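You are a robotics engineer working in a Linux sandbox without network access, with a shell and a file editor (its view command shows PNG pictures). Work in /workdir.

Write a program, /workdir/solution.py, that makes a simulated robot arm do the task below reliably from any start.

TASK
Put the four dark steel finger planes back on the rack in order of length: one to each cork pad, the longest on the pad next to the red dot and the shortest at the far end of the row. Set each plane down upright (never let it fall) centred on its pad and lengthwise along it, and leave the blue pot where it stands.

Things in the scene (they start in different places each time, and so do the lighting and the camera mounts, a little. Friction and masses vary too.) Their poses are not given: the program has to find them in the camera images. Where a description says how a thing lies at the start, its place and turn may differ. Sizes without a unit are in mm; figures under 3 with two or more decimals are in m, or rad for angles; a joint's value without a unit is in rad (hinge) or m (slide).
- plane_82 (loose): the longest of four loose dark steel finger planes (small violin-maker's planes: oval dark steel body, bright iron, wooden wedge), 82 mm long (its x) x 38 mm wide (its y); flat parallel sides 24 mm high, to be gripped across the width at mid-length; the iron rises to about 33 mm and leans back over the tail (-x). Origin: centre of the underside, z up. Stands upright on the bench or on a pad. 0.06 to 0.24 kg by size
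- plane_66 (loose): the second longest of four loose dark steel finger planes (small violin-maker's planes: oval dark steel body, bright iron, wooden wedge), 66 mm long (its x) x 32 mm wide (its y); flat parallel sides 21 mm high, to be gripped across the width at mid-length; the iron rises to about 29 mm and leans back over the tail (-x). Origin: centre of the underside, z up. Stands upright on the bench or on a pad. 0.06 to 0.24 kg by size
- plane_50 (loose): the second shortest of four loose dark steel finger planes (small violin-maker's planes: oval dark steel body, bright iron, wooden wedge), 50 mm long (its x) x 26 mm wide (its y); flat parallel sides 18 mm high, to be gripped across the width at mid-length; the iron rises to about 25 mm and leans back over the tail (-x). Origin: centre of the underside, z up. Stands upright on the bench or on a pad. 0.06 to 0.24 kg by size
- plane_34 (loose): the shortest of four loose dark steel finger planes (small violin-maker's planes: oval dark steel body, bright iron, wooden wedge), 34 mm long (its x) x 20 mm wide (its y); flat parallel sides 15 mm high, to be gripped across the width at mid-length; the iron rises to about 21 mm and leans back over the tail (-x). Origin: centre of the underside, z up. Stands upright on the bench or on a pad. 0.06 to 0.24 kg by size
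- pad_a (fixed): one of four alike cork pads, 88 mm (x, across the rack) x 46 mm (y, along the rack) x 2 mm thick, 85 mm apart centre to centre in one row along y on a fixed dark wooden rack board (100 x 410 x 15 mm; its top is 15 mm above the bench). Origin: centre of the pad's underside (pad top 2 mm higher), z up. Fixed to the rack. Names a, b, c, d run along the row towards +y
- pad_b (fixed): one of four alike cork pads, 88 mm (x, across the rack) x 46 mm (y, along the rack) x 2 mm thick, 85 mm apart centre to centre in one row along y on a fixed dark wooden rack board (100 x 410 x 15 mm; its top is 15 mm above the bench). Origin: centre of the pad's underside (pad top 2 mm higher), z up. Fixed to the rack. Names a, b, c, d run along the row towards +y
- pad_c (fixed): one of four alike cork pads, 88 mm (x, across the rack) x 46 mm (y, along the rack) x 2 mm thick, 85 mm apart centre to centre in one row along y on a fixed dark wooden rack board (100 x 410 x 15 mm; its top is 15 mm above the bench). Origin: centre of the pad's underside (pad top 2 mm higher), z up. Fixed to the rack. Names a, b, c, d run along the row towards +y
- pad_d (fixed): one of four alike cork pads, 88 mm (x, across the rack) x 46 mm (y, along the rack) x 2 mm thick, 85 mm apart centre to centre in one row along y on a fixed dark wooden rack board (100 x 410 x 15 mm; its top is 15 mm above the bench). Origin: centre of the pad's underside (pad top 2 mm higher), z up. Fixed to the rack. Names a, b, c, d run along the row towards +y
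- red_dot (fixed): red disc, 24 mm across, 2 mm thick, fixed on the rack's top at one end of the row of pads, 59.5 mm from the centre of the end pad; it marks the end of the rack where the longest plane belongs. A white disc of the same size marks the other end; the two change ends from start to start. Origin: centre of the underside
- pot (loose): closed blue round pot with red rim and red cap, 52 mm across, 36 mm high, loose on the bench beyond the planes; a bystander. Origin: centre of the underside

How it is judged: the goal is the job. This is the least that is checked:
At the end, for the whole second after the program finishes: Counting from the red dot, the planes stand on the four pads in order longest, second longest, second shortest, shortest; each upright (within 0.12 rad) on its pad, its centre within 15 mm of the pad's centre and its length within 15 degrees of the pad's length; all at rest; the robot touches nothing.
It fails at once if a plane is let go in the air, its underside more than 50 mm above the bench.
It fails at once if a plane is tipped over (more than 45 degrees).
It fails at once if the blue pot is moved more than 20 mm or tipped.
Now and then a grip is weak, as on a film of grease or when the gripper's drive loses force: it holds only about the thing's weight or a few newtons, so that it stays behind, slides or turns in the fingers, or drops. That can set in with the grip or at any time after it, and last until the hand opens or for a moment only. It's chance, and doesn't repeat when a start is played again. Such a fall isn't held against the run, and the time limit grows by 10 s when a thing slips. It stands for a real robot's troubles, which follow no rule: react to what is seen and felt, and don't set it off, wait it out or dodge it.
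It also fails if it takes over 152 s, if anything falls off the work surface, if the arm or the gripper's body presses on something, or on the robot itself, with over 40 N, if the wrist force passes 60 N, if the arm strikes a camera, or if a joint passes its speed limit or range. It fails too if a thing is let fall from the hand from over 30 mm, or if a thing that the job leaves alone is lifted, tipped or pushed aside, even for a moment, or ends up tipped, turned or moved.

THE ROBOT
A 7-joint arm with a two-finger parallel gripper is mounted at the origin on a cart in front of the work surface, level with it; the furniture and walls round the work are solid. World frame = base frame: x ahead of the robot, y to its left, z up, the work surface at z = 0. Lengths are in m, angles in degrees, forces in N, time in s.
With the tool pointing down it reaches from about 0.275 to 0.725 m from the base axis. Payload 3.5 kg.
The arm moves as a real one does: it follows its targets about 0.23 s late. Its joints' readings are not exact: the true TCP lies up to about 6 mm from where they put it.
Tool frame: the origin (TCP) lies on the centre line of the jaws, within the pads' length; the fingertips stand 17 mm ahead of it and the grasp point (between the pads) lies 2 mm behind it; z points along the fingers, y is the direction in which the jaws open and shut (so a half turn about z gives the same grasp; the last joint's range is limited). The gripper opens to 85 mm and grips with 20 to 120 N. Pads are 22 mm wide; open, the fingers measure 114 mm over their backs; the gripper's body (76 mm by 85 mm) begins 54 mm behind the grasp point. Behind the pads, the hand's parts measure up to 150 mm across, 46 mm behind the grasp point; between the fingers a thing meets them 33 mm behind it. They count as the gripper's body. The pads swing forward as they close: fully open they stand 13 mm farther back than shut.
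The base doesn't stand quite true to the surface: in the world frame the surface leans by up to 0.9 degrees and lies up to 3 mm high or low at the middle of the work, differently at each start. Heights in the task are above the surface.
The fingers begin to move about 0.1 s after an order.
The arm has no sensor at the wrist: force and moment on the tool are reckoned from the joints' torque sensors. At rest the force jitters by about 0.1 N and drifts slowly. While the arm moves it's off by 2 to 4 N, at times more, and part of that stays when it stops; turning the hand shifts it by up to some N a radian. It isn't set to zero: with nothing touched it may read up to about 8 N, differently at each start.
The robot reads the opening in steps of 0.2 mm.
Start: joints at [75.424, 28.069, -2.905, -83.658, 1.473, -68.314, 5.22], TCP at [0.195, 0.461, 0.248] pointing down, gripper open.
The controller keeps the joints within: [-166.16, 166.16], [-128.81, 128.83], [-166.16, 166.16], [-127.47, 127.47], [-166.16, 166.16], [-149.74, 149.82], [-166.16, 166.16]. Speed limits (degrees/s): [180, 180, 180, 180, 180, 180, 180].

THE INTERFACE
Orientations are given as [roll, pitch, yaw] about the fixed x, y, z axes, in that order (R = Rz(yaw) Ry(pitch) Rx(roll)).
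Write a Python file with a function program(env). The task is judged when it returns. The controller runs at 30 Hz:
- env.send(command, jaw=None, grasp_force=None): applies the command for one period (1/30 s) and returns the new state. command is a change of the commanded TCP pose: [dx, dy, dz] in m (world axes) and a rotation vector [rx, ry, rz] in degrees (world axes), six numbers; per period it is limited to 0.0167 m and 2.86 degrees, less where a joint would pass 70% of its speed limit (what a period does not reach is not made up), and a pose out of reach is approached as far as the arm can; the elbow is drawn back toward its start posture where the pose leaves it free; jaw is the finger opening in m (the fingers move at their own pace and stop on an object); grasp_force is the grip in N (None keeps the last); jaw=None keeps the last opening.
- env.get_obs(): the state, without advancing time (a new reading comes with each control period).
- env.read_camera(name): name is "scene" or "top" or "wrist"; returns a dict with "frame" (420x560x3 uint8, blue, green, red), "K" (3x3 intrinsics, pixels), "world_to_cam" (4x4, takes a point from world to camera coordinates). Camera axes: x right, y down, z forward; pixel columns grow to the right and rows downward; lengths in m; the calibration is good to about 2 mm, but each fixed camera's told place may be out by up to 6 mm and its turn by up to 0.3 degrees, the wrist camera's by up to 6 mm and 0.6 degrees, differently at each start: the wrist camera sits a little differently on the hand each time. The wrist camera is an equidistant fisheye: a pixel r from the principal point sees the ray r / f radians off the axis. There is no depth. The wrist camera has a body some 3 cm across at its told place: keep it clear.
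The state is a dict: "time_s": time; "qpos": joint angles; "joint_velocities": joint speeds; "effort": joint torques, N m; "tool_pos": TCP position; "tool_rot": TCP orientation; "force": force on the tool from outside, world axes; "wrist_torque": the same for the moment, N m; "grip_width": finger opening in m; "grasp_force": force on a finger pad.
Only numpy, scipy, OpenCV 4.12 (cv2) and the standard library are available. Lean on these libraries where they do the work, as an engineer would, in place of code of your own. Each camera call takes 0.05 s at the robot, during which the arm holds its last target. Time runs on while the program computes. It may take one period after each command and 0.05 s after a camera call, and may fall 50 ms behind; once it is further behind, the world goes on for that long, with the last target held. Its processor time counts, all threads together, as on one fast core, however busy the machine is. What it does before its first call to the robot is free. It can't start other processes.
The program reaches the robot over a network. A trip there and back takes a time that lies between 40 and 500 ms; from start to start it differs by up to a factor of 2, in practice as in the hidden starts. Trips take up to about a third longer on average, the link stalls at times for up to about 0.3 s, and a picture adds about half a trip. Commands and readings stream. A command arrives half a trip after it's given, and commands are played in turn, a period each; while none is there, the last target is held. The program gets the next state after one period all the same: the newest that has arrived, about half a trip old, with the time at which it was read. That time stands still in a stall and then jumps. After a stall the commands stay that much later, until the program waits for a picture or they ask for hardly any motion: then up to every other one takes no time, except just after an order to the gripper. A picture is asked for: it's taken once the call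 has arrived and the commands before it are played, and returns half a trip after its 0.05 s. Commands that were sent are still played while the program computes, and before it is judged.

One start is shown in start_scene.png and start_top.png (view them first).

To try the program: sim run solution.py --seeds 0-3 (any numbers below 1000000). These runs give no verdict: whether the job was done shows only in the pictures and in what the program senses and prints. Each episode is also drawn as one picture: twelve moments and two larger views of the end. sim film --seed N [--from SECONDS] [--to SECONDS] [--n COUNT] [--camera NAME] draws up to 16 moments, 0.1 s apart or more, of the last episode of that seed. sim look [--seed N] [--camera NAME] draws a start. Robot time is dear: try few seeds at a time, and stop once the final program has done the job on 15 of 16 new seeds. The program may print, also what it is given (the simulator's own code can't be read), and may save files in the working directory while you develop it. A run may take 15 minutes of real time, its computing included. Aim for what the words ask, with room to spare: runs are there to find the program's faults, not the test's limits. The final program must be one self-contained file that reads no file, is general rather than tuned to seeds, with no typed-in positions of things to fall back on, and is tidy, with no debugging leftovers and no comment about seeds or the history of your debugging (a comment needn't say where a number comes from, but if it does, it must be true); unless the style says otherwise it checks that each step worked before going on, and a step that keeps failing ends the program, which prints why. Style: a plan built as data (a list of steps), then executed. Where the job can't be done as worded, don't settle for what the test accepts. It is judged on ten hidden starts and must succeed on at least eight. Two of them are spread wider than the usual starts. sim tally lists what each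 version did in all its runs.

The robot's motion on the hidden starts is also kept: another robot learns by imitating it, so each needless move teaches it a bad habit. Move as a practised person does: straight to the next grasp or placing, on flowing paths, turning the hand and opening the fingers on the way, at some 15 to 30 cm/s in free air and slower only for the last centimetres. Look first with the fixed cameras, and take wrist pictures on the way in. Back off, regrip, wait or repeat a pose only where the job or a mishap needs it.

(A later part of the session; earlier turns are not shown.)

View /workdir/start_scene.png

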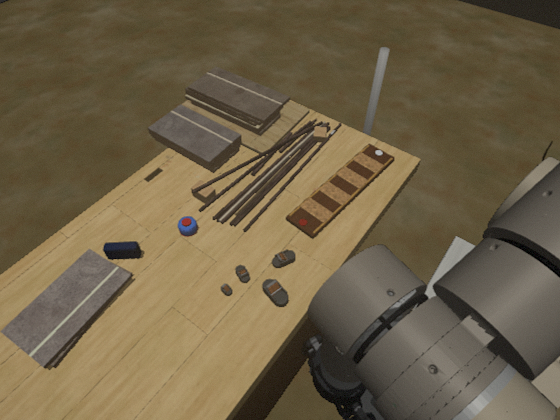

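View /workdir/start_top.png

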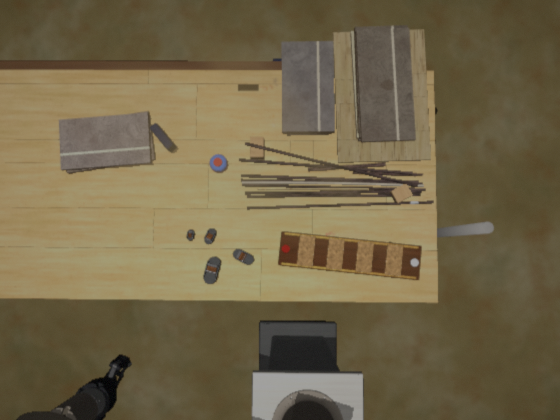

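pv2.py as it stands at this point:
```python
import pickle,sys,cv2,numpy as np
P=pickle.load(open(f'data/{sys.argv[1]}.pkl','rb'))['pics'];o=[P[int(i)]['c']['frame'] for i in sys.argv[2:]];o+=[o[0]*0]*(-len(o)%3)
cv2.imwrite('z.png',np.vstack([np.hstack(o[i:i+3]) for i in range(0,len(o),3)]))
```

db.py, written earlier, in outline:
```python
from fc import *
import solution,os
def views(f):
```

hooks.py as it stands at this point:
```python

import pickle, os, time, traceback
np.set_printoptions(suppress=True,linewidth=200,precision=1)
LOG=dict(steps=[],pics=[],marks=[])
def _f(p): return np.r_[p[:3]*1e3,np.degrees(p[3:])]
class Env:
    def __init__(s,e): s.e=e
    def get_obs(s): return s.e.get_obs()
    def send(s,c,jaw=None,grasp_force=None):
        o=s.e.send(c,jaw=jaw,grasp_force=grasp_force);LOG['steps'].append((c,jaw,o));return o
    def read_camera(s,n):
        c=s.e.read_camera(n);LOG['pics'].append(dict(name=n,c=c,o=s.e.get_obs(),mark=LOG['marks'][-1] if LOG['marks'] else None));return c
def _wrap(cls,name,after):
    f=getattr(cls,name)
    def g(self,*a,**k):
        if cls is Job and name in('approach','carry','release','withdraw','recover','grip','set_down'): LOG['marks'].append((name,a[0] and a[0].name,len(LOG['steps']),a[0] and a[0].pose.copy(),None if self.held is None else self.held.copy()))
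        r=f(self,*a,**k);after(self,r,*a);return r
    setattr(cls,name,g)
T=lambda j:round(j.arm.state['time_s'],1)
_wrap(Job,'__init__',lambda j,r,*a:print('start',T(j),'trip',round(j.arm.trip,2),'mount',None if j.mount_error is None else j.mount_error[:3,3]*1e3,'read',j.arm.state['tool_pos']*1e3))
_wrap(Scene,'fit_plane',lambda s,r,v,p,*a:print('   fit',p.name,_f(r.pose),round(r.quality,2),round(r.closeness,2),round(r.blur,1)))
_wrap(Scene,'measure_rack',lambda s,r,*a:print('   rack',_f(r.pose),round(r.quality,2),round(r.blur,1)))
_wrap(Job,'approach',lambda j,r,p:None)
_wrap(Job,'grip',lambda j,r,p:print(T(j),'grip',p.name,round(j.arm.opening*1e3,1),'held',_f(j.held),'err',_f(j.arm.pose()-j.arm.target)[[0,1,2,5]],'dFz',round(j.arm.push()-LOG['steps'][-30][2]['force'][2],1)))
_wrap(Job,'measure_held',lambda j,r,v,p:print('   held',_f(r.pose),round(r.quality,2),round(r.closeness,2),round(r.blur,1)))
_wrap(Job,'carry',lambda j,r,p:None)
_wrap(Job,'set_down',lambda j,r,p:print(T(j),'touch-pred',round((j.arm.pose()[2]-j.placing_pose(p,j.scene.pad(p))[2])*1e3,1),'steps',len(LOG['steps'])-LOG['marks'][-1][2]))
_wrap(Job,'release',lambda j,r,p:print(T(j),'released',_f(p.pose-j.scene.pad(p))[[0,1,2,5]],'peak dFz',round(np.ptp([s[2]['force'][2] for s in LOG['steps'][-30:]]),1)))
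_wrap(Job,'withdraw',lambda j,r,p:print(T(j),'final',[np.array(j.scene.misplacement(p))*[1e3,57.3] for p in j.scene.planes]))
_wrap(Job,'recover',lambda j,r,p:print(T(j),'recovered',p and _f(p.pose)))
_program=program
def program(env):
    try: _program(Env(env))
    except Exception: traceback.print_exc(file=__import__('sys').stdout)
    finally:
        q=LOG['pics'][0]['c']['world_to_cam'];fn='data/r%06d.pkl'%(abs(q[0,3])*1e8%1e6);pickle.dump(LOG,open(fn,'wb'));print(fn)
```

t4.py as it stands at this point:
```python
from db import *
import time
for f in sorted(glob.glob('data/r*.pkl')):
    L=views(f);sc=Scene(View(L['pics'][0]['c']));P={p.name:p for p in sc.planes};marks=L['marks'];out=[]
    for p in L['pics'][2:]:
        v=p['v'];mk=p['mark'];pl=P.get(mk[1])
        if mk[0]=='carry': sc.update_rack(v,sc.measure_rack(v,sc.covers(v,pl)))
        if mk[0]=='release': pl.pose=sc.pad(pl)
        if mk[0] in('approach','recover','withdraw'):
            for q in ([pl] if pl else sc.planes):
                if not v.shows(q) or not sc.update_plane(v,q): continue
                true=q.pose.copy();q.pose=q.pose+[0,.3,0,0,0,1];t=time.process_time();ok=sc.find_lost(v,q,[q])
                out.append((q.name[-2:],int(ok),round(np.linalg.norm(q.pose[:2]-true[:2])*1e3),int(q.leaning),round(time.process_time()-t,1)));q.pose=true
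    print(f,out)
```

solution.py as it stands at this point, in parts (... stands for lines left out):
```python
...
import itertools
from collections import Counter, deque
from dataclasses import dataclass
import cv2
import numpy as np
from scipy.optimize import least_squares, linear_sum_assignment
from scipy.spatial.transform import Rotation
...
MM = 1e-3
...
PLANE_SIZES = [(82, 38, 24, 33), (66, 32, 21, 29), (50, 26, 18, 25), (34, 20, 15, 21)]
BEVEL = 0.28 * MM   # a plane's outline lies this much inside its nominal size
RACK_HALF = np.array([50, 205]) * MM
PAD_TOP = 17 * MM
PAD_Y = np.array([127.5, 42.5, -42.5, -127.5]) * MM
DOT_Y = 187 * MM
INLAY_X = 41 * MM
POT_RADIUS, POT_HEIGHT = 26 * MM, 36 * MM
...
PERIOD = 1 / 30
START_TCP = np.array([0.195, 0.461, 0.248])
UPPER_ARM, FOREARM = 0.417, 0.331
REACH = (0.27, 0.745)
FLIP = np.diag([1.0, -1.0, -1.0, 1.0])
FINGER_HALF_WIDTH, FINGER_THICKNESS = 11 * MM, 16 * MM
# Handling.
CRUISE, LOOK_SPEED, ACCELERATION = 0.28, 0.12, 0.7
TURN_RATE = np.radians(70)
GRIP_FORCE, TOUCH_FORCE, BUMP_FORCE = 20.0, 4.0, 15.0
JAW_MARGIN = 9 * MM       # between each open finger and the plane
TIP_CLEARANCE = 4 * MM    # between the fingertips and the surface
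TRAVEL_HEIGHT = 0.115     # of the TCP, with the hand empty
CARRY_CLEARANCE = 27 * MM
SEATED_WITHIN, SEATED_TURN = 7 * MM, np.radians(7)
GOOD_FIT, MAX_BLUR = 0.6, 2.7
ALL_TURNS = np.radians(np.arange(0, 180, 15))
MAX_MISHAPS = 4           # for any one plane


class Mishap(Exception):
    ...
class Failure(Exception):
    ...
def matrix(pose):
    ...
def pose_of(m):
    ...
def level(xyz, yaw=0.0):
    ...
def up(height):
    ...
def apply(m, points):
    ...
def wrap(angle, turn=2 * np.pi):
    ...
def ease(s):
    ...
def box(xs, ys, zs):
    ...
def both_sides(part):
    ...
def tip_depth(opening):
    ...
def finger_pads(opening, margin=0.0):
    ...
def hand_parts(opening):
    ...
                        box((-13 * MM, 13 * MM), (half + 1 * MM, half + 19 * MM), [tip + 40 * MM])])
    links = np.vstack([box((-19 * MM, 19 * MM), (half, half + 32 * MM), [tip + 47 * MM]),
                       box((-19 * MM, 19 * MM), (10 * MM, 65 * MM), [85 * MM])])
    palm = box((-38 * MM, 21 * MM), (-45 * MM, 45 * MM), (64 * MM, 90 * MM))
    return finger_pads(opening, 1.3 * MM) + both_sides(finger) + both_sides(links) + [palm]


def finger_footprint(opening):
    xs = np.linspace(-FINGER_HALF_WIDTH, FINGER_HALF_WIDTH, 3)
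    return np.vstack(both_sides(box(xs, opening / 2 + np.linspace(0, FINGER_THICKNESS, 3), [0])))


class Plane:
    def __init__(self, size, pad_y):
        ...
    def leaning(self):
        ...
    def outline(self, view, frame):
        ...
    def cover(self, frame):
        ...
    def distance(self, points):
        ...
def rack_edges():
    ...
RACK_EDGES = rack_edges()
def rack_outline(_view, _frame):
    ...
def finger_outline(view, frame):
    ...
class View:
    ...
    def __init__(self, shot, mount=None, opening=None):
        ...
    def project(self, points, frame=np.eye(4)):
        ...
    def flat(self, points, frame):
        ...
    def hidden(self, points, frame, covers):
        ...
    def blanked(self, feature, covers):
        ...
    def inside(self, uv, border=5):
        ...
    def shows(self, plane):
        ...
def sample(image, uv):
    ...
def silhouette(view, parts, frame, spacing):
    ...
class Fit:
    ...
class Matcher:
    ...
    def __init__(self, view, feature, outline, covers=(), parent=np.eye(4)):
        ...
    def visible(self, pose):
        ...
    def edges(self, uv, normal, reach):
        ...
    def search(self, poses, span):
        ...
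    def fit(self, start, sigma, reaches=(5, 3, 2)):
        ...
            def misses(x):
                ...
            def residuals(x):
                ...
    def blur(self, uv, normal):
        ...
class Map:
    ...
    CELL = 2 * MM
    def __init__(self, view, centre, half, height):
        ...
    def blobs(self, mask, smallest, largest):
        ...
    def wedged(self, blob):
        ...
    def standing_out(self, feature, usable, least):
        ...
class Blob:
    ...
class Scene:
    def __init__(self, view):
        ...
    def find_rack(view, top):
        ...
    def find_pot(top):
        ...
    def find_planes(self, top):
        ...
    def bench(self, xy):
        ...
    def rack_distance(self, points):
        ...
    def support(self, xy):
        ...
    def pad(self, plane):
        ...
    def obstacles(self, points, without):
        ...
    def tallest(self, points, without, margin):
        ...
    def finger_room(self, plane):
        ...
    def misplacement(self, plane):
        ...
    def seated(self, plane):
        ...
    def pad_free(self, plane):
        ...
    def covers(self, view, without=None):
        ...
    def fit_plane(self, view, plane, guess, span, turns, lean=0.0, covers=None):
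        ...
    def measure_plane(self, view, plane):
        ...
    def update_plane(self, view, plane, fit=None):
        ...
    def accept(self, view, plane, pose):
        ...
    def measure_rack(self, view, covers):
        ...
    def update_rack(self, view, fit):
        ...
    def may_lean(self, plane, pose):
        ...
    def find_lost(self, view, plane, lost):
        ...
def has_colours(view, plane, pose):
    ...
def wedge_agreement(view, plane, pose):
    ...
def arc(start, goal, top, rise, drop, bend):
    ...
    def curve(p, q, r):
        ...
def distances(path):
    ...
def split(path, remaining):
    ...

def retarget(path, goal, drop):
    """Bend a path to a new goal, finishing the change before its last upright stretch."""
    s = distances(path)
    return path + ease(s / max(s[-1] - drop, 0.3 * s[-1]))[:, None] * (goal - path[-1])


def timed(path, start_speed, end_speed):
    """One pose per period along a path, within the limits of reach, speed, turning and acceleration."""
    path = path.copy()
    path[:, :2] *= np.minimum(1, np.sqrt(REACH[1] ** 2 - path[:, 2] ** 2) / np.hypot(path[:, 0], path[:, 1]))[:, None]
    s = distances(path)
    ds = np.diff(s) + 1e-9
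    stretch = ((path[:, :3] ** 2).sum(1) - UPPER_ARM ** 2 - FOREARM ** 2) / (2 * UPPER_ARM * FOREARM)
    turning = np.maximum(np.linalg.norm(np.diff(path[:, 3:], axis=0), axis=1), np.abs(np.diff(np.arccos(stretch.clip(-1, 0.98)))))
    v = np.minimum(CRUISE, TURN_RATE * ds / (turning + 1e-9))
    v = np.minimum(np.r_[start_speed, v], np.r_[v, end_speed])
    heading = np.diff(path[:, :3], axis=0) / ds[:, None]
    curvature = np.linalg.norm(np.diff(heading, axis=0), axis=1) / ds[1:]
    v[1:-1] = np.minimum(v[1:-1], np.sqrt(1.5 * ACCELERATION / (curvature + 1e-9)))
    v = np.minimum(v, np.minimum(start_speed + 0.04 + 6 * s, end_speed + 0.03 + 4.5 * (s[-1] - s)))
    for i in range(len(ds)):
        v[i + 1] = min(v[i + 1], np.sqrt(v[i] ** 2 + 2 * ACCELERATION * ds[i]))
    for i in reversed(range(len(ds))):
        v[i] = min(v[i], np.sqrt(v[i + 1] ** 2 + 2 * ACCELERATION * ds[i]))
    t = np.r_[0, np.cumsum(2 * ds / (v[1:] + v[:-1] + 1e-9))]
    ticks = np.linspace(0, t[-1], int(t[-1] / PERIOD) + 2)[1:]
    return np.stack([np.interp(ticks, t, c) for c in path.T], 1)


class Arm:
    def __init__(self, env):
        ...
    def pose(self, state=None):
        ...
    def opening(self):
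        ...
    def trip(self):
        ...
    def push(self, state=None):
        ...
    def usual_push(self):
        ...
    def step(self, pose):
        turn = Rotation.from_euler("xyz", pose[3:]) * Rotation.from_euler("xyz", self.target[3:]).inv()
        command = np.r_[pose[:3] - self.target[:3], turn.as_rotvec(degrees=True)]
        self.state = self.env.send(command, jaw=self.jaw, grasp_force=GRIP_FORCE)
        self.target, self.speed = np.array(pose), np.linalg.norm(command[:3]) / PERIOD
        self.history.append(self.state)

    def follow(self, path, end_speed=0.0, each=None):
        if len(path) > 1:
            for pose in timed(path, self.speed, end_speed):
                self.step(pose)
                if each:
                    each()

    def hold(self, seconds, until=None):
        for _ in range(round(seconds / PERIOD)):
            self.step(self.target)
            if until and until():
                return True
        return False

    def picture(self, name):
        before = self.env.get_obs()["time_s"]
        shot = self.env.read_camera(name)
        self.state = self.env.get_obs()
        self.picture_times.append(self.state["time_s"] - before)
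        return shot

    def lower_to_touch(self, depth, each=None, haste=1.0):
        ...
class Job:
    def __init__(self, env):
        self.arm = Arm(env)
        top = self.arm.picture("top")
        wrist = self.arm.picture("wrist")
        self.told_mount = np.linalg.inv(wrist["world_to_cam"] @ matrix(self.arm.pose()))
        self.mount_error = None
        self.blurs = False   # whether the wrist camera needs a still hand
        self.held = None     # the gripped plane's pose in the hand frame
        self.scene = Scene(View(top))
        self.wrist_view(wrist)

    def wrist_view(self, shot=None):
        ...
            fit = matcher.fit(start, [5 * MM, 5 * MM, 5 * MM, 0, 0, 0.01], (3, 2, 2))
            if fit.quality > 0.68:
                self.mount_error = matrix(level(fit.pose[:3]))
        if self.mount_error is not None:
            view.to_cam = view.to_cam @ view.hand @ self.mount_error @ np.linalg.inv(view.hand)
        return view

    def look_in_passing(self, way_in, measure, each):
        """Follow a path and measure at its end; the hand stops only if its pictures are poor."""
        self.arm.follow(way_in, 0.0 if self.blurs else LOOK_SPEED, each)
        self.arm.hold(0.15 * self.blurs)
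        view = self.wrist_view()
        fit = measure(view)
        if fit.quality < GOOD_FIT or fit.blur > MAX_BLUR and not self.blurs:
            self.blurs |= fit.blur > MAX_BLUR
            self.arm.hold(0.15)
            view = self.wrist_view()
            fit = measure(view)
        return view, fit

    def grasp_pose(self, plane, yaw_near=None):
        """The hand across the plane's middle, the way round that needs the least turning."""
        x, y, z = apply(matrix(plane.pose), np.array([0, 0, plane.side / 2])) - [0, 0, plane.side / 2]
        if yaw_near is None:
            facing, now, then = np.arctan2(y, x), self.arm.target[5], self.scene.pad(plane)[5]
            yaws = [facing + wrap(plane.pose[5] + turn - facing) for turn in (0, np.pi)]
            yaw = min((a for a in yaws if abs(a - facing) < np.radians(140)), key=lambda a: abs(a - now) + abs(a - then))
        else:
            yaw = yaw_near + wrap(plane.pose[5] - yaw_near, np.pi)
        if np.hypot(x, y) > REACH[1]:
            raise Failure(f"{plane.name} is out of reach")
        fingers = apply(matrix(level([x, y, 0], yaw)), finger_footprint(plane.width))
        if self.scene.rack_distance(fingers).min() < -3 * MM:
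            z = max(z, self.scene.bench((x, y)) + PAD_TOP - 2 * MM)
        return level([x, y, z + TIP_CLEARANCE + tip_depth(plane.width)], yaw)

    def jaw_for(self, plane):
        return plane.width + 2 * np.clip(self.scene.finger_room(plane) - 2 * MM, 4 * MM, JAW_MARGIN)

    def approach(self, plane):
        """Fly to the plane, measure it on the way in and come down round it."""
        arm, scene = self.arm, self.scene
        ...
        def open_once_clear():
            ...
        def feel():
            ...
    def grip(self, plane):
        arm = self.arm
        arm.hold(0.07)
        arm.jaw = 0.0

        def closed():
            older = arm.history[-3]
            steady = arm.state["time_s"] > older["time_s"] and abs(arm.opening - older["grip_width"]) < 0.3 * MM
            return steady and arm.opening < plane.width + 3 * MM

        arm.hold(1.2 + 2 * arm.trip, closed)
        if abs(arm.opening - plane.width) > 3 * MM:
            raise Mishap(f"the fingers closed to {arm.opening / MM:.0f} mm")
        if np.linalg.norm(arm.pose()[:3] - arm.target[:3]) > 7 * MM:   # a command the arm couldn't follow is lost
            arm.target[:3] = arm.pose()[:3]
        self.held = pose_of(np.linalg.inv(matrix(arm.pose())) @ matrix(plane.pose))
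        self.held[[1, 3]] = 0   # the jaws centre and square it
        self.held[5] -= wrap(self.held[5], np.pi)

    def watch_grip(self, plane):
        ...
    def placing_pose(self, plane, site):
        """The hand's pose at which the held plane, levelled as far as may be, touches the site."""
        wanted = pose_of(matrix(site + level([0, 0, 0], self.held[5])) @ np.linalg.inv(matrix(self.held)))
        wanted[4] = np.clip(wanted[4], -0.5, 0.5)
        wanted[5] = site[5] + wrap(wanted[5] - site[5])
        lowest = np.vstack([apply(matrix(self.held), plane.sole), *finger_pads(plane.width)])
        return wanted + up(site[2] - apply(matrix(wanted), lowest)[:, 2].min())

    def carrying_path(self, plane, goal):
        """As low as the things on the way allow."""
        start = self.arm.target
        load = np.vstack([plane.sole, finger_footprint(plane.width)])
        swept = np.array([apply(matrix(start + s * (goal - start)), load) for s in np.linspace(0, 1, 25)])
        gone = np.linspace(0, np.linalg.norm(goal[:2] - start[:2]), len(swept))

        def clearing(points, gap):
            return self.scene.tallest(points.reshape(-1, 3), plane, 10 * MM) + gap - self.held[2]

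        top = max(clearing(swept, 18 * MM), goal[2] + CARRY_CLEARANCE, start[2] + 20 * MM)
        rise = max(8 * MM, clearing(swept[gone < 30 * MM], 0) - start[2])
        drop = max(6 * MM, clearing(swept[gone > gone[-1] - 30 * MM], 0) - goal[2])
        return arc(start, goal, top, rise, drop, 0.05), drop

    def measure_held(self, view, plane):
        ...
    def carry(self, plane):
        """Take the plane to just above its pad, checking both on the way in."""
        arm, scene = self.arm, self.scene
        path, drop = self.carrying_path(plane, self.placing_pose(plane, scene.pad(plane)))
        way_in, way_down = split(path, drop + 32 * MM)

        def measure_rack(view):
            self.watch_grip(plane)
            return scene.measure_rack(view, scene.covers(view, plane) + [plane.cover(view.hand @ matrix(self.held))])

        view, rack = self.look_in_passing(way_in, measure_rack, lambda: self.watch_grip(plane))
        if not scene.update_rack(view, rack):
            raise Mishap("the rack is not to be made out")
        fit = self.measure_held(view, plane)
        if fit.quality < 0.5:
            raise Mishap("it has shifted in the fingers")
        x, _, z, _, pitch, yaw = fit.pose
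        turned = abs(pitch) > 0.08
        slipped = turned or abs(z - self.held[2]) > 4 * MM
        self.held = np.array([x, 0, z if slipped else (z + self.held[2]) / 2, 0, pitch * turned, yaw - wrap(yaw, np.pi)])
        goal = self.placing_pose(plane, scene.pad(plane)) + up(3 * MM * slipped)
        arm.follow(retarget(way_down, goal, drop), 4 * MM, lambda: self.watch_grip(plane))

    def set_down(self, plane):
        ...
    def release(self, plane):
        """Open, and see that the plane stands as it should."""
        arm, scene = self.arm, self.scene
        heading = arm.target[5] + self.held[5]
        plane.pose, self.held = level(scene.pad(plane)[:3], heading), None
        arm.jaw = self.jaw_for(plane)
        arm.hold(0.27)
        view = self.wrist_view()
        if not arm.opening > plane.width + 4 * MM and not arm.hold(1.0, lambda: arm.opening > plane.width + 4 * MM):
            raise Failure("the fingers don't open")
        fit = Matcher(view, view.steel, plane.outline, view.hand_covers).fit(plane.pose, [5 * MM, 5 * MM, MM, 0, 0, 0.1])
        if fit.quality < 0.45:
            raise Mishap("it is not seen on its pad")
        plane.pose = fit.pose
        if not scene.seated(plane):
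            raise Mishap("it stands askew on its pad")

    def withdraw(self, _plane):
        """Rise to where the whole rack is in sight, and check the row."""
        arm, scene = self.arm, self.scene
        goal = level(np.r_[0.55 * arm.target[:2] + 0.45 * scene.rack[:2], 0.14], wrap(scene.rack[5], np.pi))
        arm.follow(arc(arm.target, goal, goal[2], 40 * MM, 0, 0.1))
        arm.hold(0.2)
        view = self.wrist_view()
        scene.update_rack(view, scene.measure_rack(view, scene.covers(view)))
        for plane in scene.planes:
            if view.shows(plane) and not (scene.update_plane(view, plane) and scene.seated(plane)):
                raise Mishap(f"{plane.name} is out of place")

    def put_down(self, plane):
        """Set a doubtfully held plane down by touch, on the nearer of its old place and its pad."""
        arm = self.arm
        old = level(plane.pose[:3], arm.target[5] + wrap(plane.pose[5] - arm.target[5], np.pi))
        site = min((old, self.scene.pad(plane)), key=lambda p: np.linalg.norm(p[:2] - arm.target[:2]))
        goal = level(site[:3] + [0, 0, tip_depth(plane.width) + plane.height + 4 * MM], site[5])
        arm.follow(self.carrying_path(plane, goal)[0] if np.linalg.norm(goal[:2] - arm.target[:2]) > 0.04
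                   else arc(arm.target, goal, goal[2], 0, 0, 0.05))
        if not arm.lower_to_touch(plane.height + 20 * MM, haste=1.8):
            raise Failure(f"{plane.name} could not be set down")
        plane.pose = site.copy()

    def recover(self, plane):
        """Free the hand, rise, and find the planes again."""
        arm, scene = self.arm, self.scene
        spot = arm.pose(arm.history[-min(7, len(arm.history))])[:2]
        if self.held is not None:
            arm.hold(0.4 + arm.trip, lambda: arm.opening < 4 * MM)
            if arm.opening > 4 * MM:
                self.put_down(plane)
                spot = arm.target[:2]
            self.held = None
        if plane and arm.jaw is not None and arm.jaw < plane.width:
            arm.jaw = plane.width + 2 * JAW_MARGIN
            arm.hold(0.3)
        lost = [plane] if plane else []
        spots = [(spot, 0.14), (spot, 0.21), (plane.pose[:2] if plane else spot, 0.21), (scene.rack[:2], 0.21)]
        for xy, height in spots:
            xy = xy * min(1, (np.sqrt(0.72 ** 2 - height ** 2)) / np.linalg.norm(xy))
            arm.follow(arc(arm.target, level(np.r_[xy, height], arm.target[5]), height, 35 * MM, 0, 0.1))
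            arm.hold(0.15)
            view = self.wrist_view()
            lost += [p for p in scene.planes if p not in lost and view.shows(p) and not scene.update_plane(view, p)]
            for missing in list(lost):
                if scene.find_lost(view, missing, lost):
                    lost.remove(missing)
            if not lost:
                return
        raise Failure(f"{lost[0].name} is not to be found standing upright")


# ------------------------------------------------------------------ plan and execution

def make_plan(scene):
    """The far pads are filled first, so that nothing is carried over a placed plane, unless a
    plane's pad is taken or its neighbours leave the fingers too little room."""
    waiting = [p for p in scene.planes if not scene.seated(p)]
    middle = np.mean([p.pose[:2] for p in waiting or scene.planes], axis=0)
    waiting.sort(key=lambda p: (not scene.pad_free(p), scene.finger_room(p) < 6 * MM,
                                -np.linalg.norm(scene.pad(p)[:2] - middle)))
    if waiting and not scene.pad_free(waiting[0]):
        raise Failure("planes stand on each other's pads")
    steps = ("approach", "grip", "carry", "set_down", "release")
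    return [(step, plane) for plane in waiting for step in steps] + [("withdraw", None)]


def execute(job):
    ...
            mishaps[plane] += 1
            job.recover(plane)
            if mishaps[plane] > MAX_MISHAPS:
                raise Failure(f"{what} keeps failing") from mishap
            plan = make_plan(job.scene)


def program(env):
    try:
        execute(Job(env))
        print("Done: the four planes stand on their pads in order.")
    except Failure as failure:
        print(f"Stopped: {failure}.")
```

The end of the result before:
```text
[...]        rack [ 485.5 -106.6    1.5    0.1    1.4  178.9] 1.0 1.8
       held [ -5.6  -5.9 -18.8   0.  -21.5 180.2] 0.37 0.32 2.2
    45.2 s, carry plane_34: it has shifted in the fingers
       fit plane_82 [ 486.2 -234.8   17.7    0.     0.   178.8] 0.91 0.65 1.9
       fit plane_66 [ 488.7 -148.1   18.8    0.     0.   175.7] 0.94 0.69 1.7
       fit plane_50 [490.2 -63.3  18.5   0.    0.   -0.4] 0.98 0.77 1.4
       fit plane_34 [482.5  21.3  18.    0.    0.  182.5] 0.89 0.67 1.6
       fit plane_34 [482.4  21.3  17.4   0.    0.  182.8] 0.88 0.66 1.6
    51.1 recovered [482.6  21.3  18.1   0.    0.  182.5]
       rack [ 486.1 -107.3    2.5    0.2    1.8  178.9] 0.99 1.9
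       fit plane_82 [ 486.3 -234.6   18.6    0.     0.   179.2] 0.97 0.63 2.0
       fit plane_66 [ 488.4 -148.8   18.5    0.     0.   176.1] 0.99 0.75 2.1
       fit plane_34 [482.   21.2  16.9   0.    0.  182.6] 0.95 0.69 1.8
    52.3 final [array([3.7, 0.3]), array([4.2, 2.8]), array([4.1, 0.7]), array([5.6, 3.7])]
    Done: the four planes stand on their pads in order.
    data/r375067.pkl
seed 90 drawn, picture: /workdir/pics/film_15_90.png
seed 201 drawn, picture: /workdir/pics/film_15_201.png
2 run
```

```bash
cd /workdir; python3 pv2.py r257207 2 3 4
```

View /workdir/z.png

View /workdir/pics/film_15_90.png

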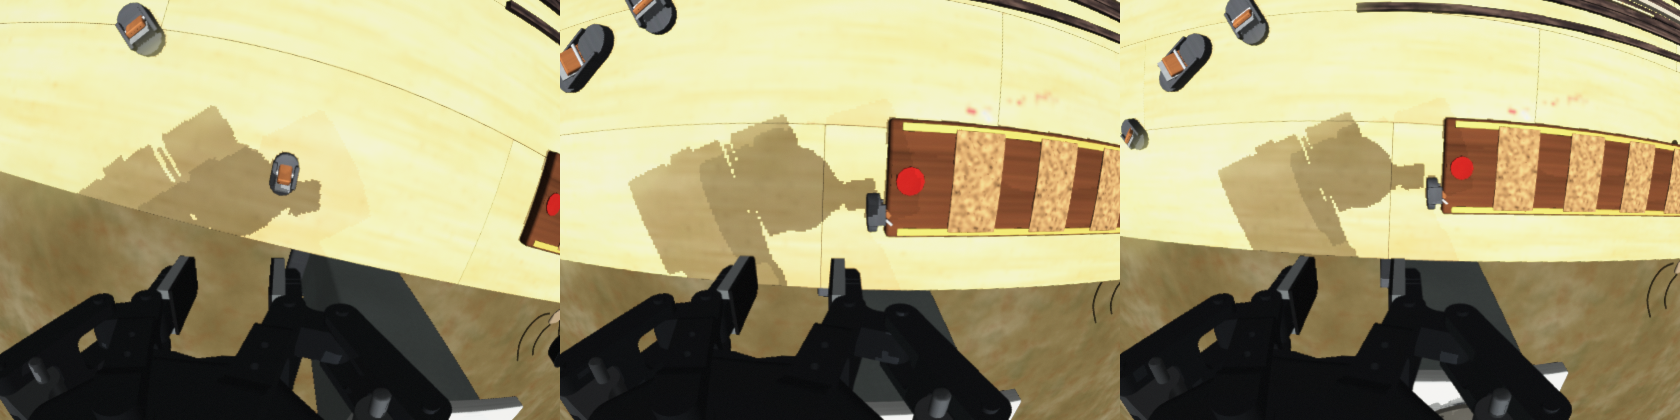

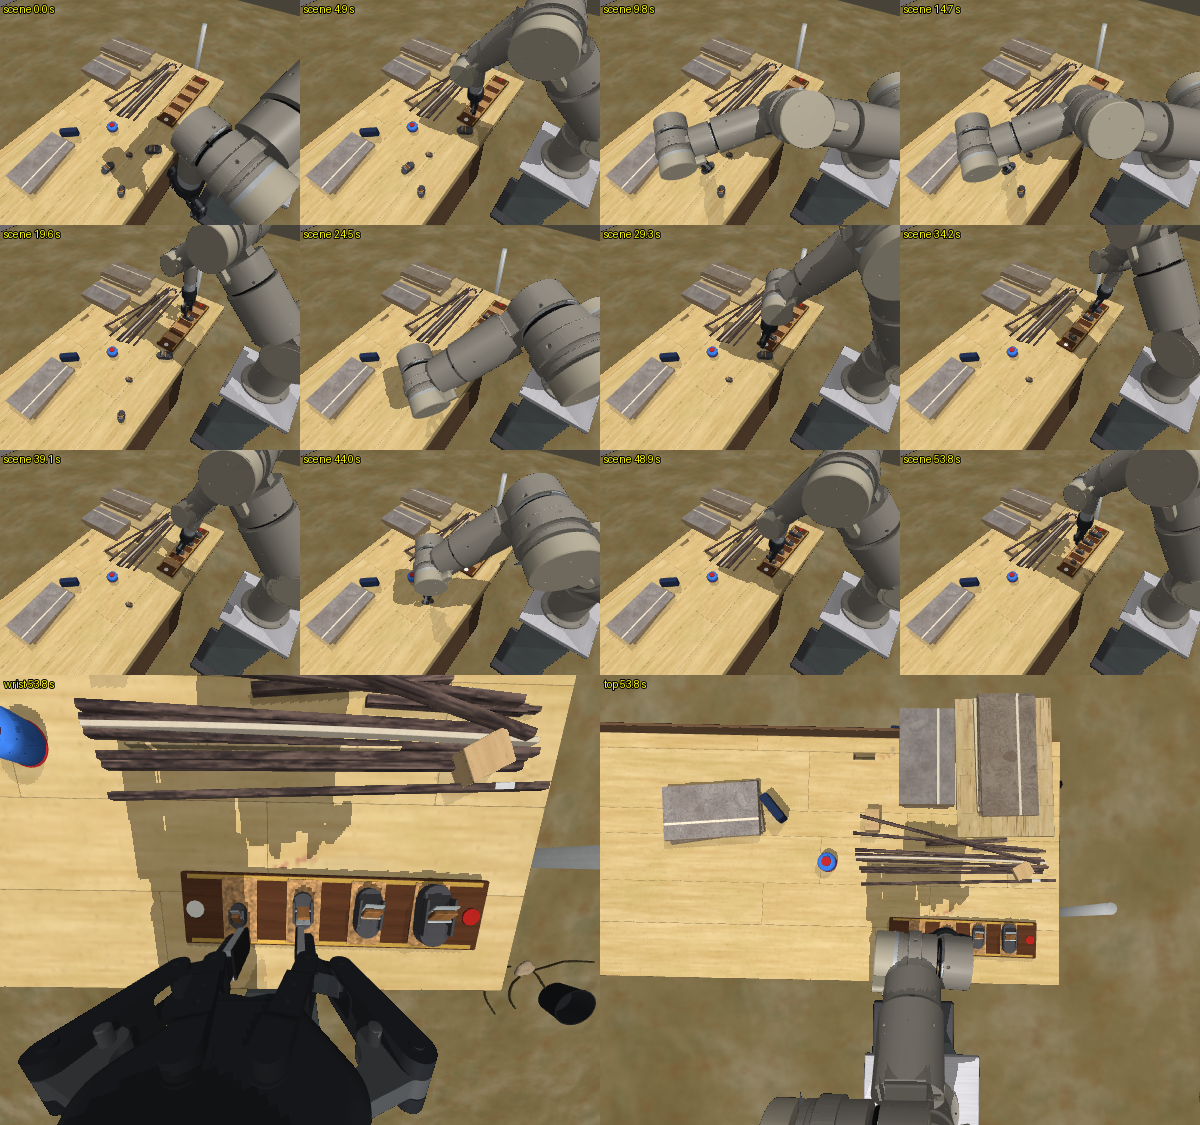

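```bash
cd /workdir; python3 - <<'E'
s=open('solution.py').read()
def rep(a,b,n=1):
    global s
    assert s.count(a)>=1,a
    s=s.replace(a,b)
def between(a,b,new):
    global s
    i=s.index(a);j=s.index(b,i);s=s[:i]+new+s[j:]
rep("CARRY_CLEARANCE = 27 * MM\n","")
rep('''        """As low as the things on the way allow."""''','''        """Low, so that a fall is short, yet clear of things even if the plane slides to the fingertips."""''')
rep("top = max(clearing(swept, 18 * MM), goal[2] + CARRY_CLEARANCE, start[2] + 20 * MM)","top = max(clearing(swept, plane.side - 3 * MM), goal[2] + plane.side, start[2] + plane.side)")
rep("def timed(path, start_speed, end_speed):","def timed(path, start_speed, end_speed, cruise):")
rep("np.minimum(CRUISE, TURN_RATE","np.minimum(cruise, TURN_RATE")
rep("def follow(self, path, end_speed=0.0, each=None):","def follow(self, path, end_speed=0.0, each=None, cruise=CRUISE):")
rep("timed(path, self.speed, end_speed)","timed(path, self.speed, end_speed, cruise)")
rep("def look_in_passing(self, way_in, measure, each):","def look_in_passing(self, way_in, measure, each, cruise=CRUISE):")
rep("else LOOK_SPEED, each)","else LOOK_SPEED, each, cruise)")
rep('''        view, rack = self.look_in_passing(way_in, measure_rack, lambda: self.watch_grip(plane))''','''        cruise = 0.07 + 5 * plane.width   # the narrower the plane, the sooner a fall at speed would topple it
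        view, rack = self.look_in_passing(way_in, measure_rack, lambda: self.watch_grip(plane), cruise)''')
between("        if np.linalg.norm(arm.pose()[:3] - arm.target[:3]) > 7","        self.held = pose_of(np.linalg.inv","        arm.resync()\n")
rep('''    def picture(self, name):''','''    def resync(self):
        """At rest: count from where the hand is if it fell short of its commands, which aren't made up."""
        error = self.pose() - self.target
        error[3:] = wrap(error[3:])
        if np.linalg.norm(error[:3]) > 7 * MM or np.linalg.norm(error[3:]) > 0.03:
            self.target = self.target + error

    def picture(self, name):''')
rep('''            raise Failure("the fingers don't open")
''','''            raise Failure("the fingers don't open")
        arm.resync()
''')
rep("np.clip(wanted[4], -0.5, 0.5)","np.clip(wanted[4], -0.35, 0.35)")
between("        fingers = apply(matrix(level([x, y, 0], yaw))","    def jaw_for",'''        tips, rack_top = z + TIP_CLEARANCE, self.scene.bench((x, y)) + PAD_TOP
        for thickness, lowest in ((FINGER_THICKNESS, rack_top - 7 * MM), (7 * MM, rack_top)):   # the tips are thinner
            fingers = apply(matrix(level([x, y, 0], yaw)), finger_footprint(self.jaw_for(plane), thickness))
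            if self.scene.rack_distance(fingers).min() < 0:
                tips = max(tips, lowest)
        return level([x, y, tips + tip_depth(plane.width)], yaw)

''')
rep("def finger_footprint(opening):","def finger_footprint(opening, thickness=FINGER_THICKNESS):")
rep("np.linspace(0, FINGER_THICKNESS, 3)","np.linspace(0, thickness, 3)")
between("    def withdraw(","    def put_down",'''    def withdraw(self, _plane):
        """Rise to where the whole rack is in sight."""
        arm, scene = self.arm, self.scene
        goal = level(np.r_[0.55 * arm.target[:2] + 0.45 * scene.rack[:2], 0.14], wrap(scene.rack[5], np.pi))
        arm.follow(arc(arm.target, goal, goal[2], 40 * MM, 0, 0.1))
        arm.hold(0.2)
        self.overview = self.wrist_view()
        scene.update_rack(self.overview, scene.measure_rack(self.overview, scene.covers(self.overview)))

    def check(self, plane):
        """See that the plane is still in its place."""
        view, scene = self.overview, self.scene
        if view.shows(plane):
            there = scene.update_plane(view, plane) or has_colours(view, plane, plane.pose)
            if not (there and scene.seated(plane)):
                raise Mishap("it is out of place")

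''')
rep("        self.scene = Scene(View(top))\n","        self.overview = None\n        self.scene = Scene(View(top))\n")
between("    def recover(","# ------------------------------------------------------------------ plan",'''    def recover(self, plane):
        """Free the hand, rise, and find the plane and any that it may have knocked."""
        arm, scene = self.arm, self.scene
        spot = plane.pose[:2]
        if self.held is not None:
            spot = arm.pose(arm.history[-3])[:2]
            arm.hold(0.4 + arm.trip, lambda: arm.opening < 4 * MM)
            if arm.opening > 4 * MM:
                self.put_down(plane)
                spot = arm.target[:2]
            self.held = None
        if arm.jaw == 0:
            arm.jaw = plane.width + 2 * JAW_MARGIN
            arm.hold(0.3)
        for xy, height in ((spot, 0.14), (spot, 0.21), (plane.pose[:2], 0.21), (scene.rack[:2], 0.21)):
            xy = xy * min(1, np.sqrt(0.72 ** 2 - height ** 2) / np.linalg.norm(xy))
            arm.follow(arc(arm.target, level(np.r_[xy, height], arm.target[5]), height, 35 * MM, 0, 0.1))
            arm.hold(0.15)
            view = self.wrist_view()
            near = [p for p in scene.planes if p is not plane and np.linalg.norm(p.pose[:2] - spot) < 0.15]
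            knocked = [p for p in near if view.shows(p) and not scene.update_plane(view, p)]
            if scene.find_lost(view, plane, [plane] + knocked):
                for other in knocked:
                    scene.find_lost(view, other, [other])
                return
        raise Failure(f"{plane.name} is not to be found standing upright")


''')
between('''    steps = ("approach"''',"def program",'''    moves = [(step, plane) for plane in waiting for step in ("approach", "grip", "carry", "set_down", "release")]
    return moves + [("withdraw", None)] + [("check", plane) for plane in scene.planes]


def execute(job):
    plan, mishaps = make_plan(job.scene), Counter()
    while plan:
        step, plane = plan.pop(0)
        try:
            getattr(job, step)(plane)
        except Mishap as mishap:
            print(f"{job.arm.state['time_s']:.1f} s, {step} {plane.name}: {mishap}.")
            mishaps[plane] += 1
            job.recover(plane)
            if mishaps[plane] > MAX_MISHAPS:
                raise Failure(f"{step} {plane.name} keeps failing: {mishap}") from mishap
            plan = make_plan(job.scene)


''')
open('solution.py','w').write(s)
s=open('hooks.py').read().replace("_wrap(Job,'withdraw',lambda j,r,p:print(","_wrap(Job,'withdraw',lambda j,r,p:None)\n_wrap(Job,'check',lambda j,r,p:p is j.scene.planes[-1] and print(").replace("*a:print('   fit'","*a:(r.quality>.55 or a[1]>.021) and print('   fit'")
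open('hooks.py','w').write(s)
E
cat > t6.py <<'E'
from db import *
R={}
for f in sorted(glob.glob('data/r*.pkl')):
    if f[6:9]=='375':continue
    L=views(f);sc=Scene(View(L['pics'][0]['c']));P={p.name:p for p in sc.planes}
    for k,p in enumerate(L['pics'][2:]):
        v=p['v'];mk=p['mark'];pl=P.get(mk[1])
        if mk[0]=='carry': sc.update_rack(v,sc.measure_rack(v,sc.covers(v,pl)))
        if mk[0]=='release': pl.pose=sc.pad(pl)
        if mk[0] in('approach','withdraw','release'):
            s0=v.steel.copy()
            for q in sc.planes:
                if not (v.shows(q) or q is pl): continue
                row=[]
                for w in (.3,.15,0):
                    v.steel=s0+w*v.dark/.4;ft=sc.measure_plane(v,q);row+=[ft.quality,ft.closeness,ft.pose[2]*1e3]
                sc.update_plane(v,q);R.setdefault(mk[0],[]).append(row)
                if min(row[::3])<.75: print(f,k+2,mk[0],q.name,q is pl,np.array(row)*([100,100,1]*3))
for k,r in R.items(): print(k,len(r),np.mean(r,0)*([100,100,1]*3))
E
python3 t6.py
```

```text
data/r117431.pkl 11 approach plane_34 False [84.7 55.5 13.  86.  53.5 12.5 70.7 49.3 11.1]
data/r257207.pkl 2 approach plane_50 False [100.   85.4   2.2  98.9  83.4   2.5  59.8  40.5  -5.6]
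approach 59 [96.6 74.4  1.6 96.5 74.2  1.7 95.3 73.2  1.3]
release 50 [92.8 61.9 16.5 93.1 61.9 16.5 92.8 61.7 16.5]
withdraw 24 [92.7 65.  17.  92.3 64.8 17.  92.4 64.9 17. ]
```

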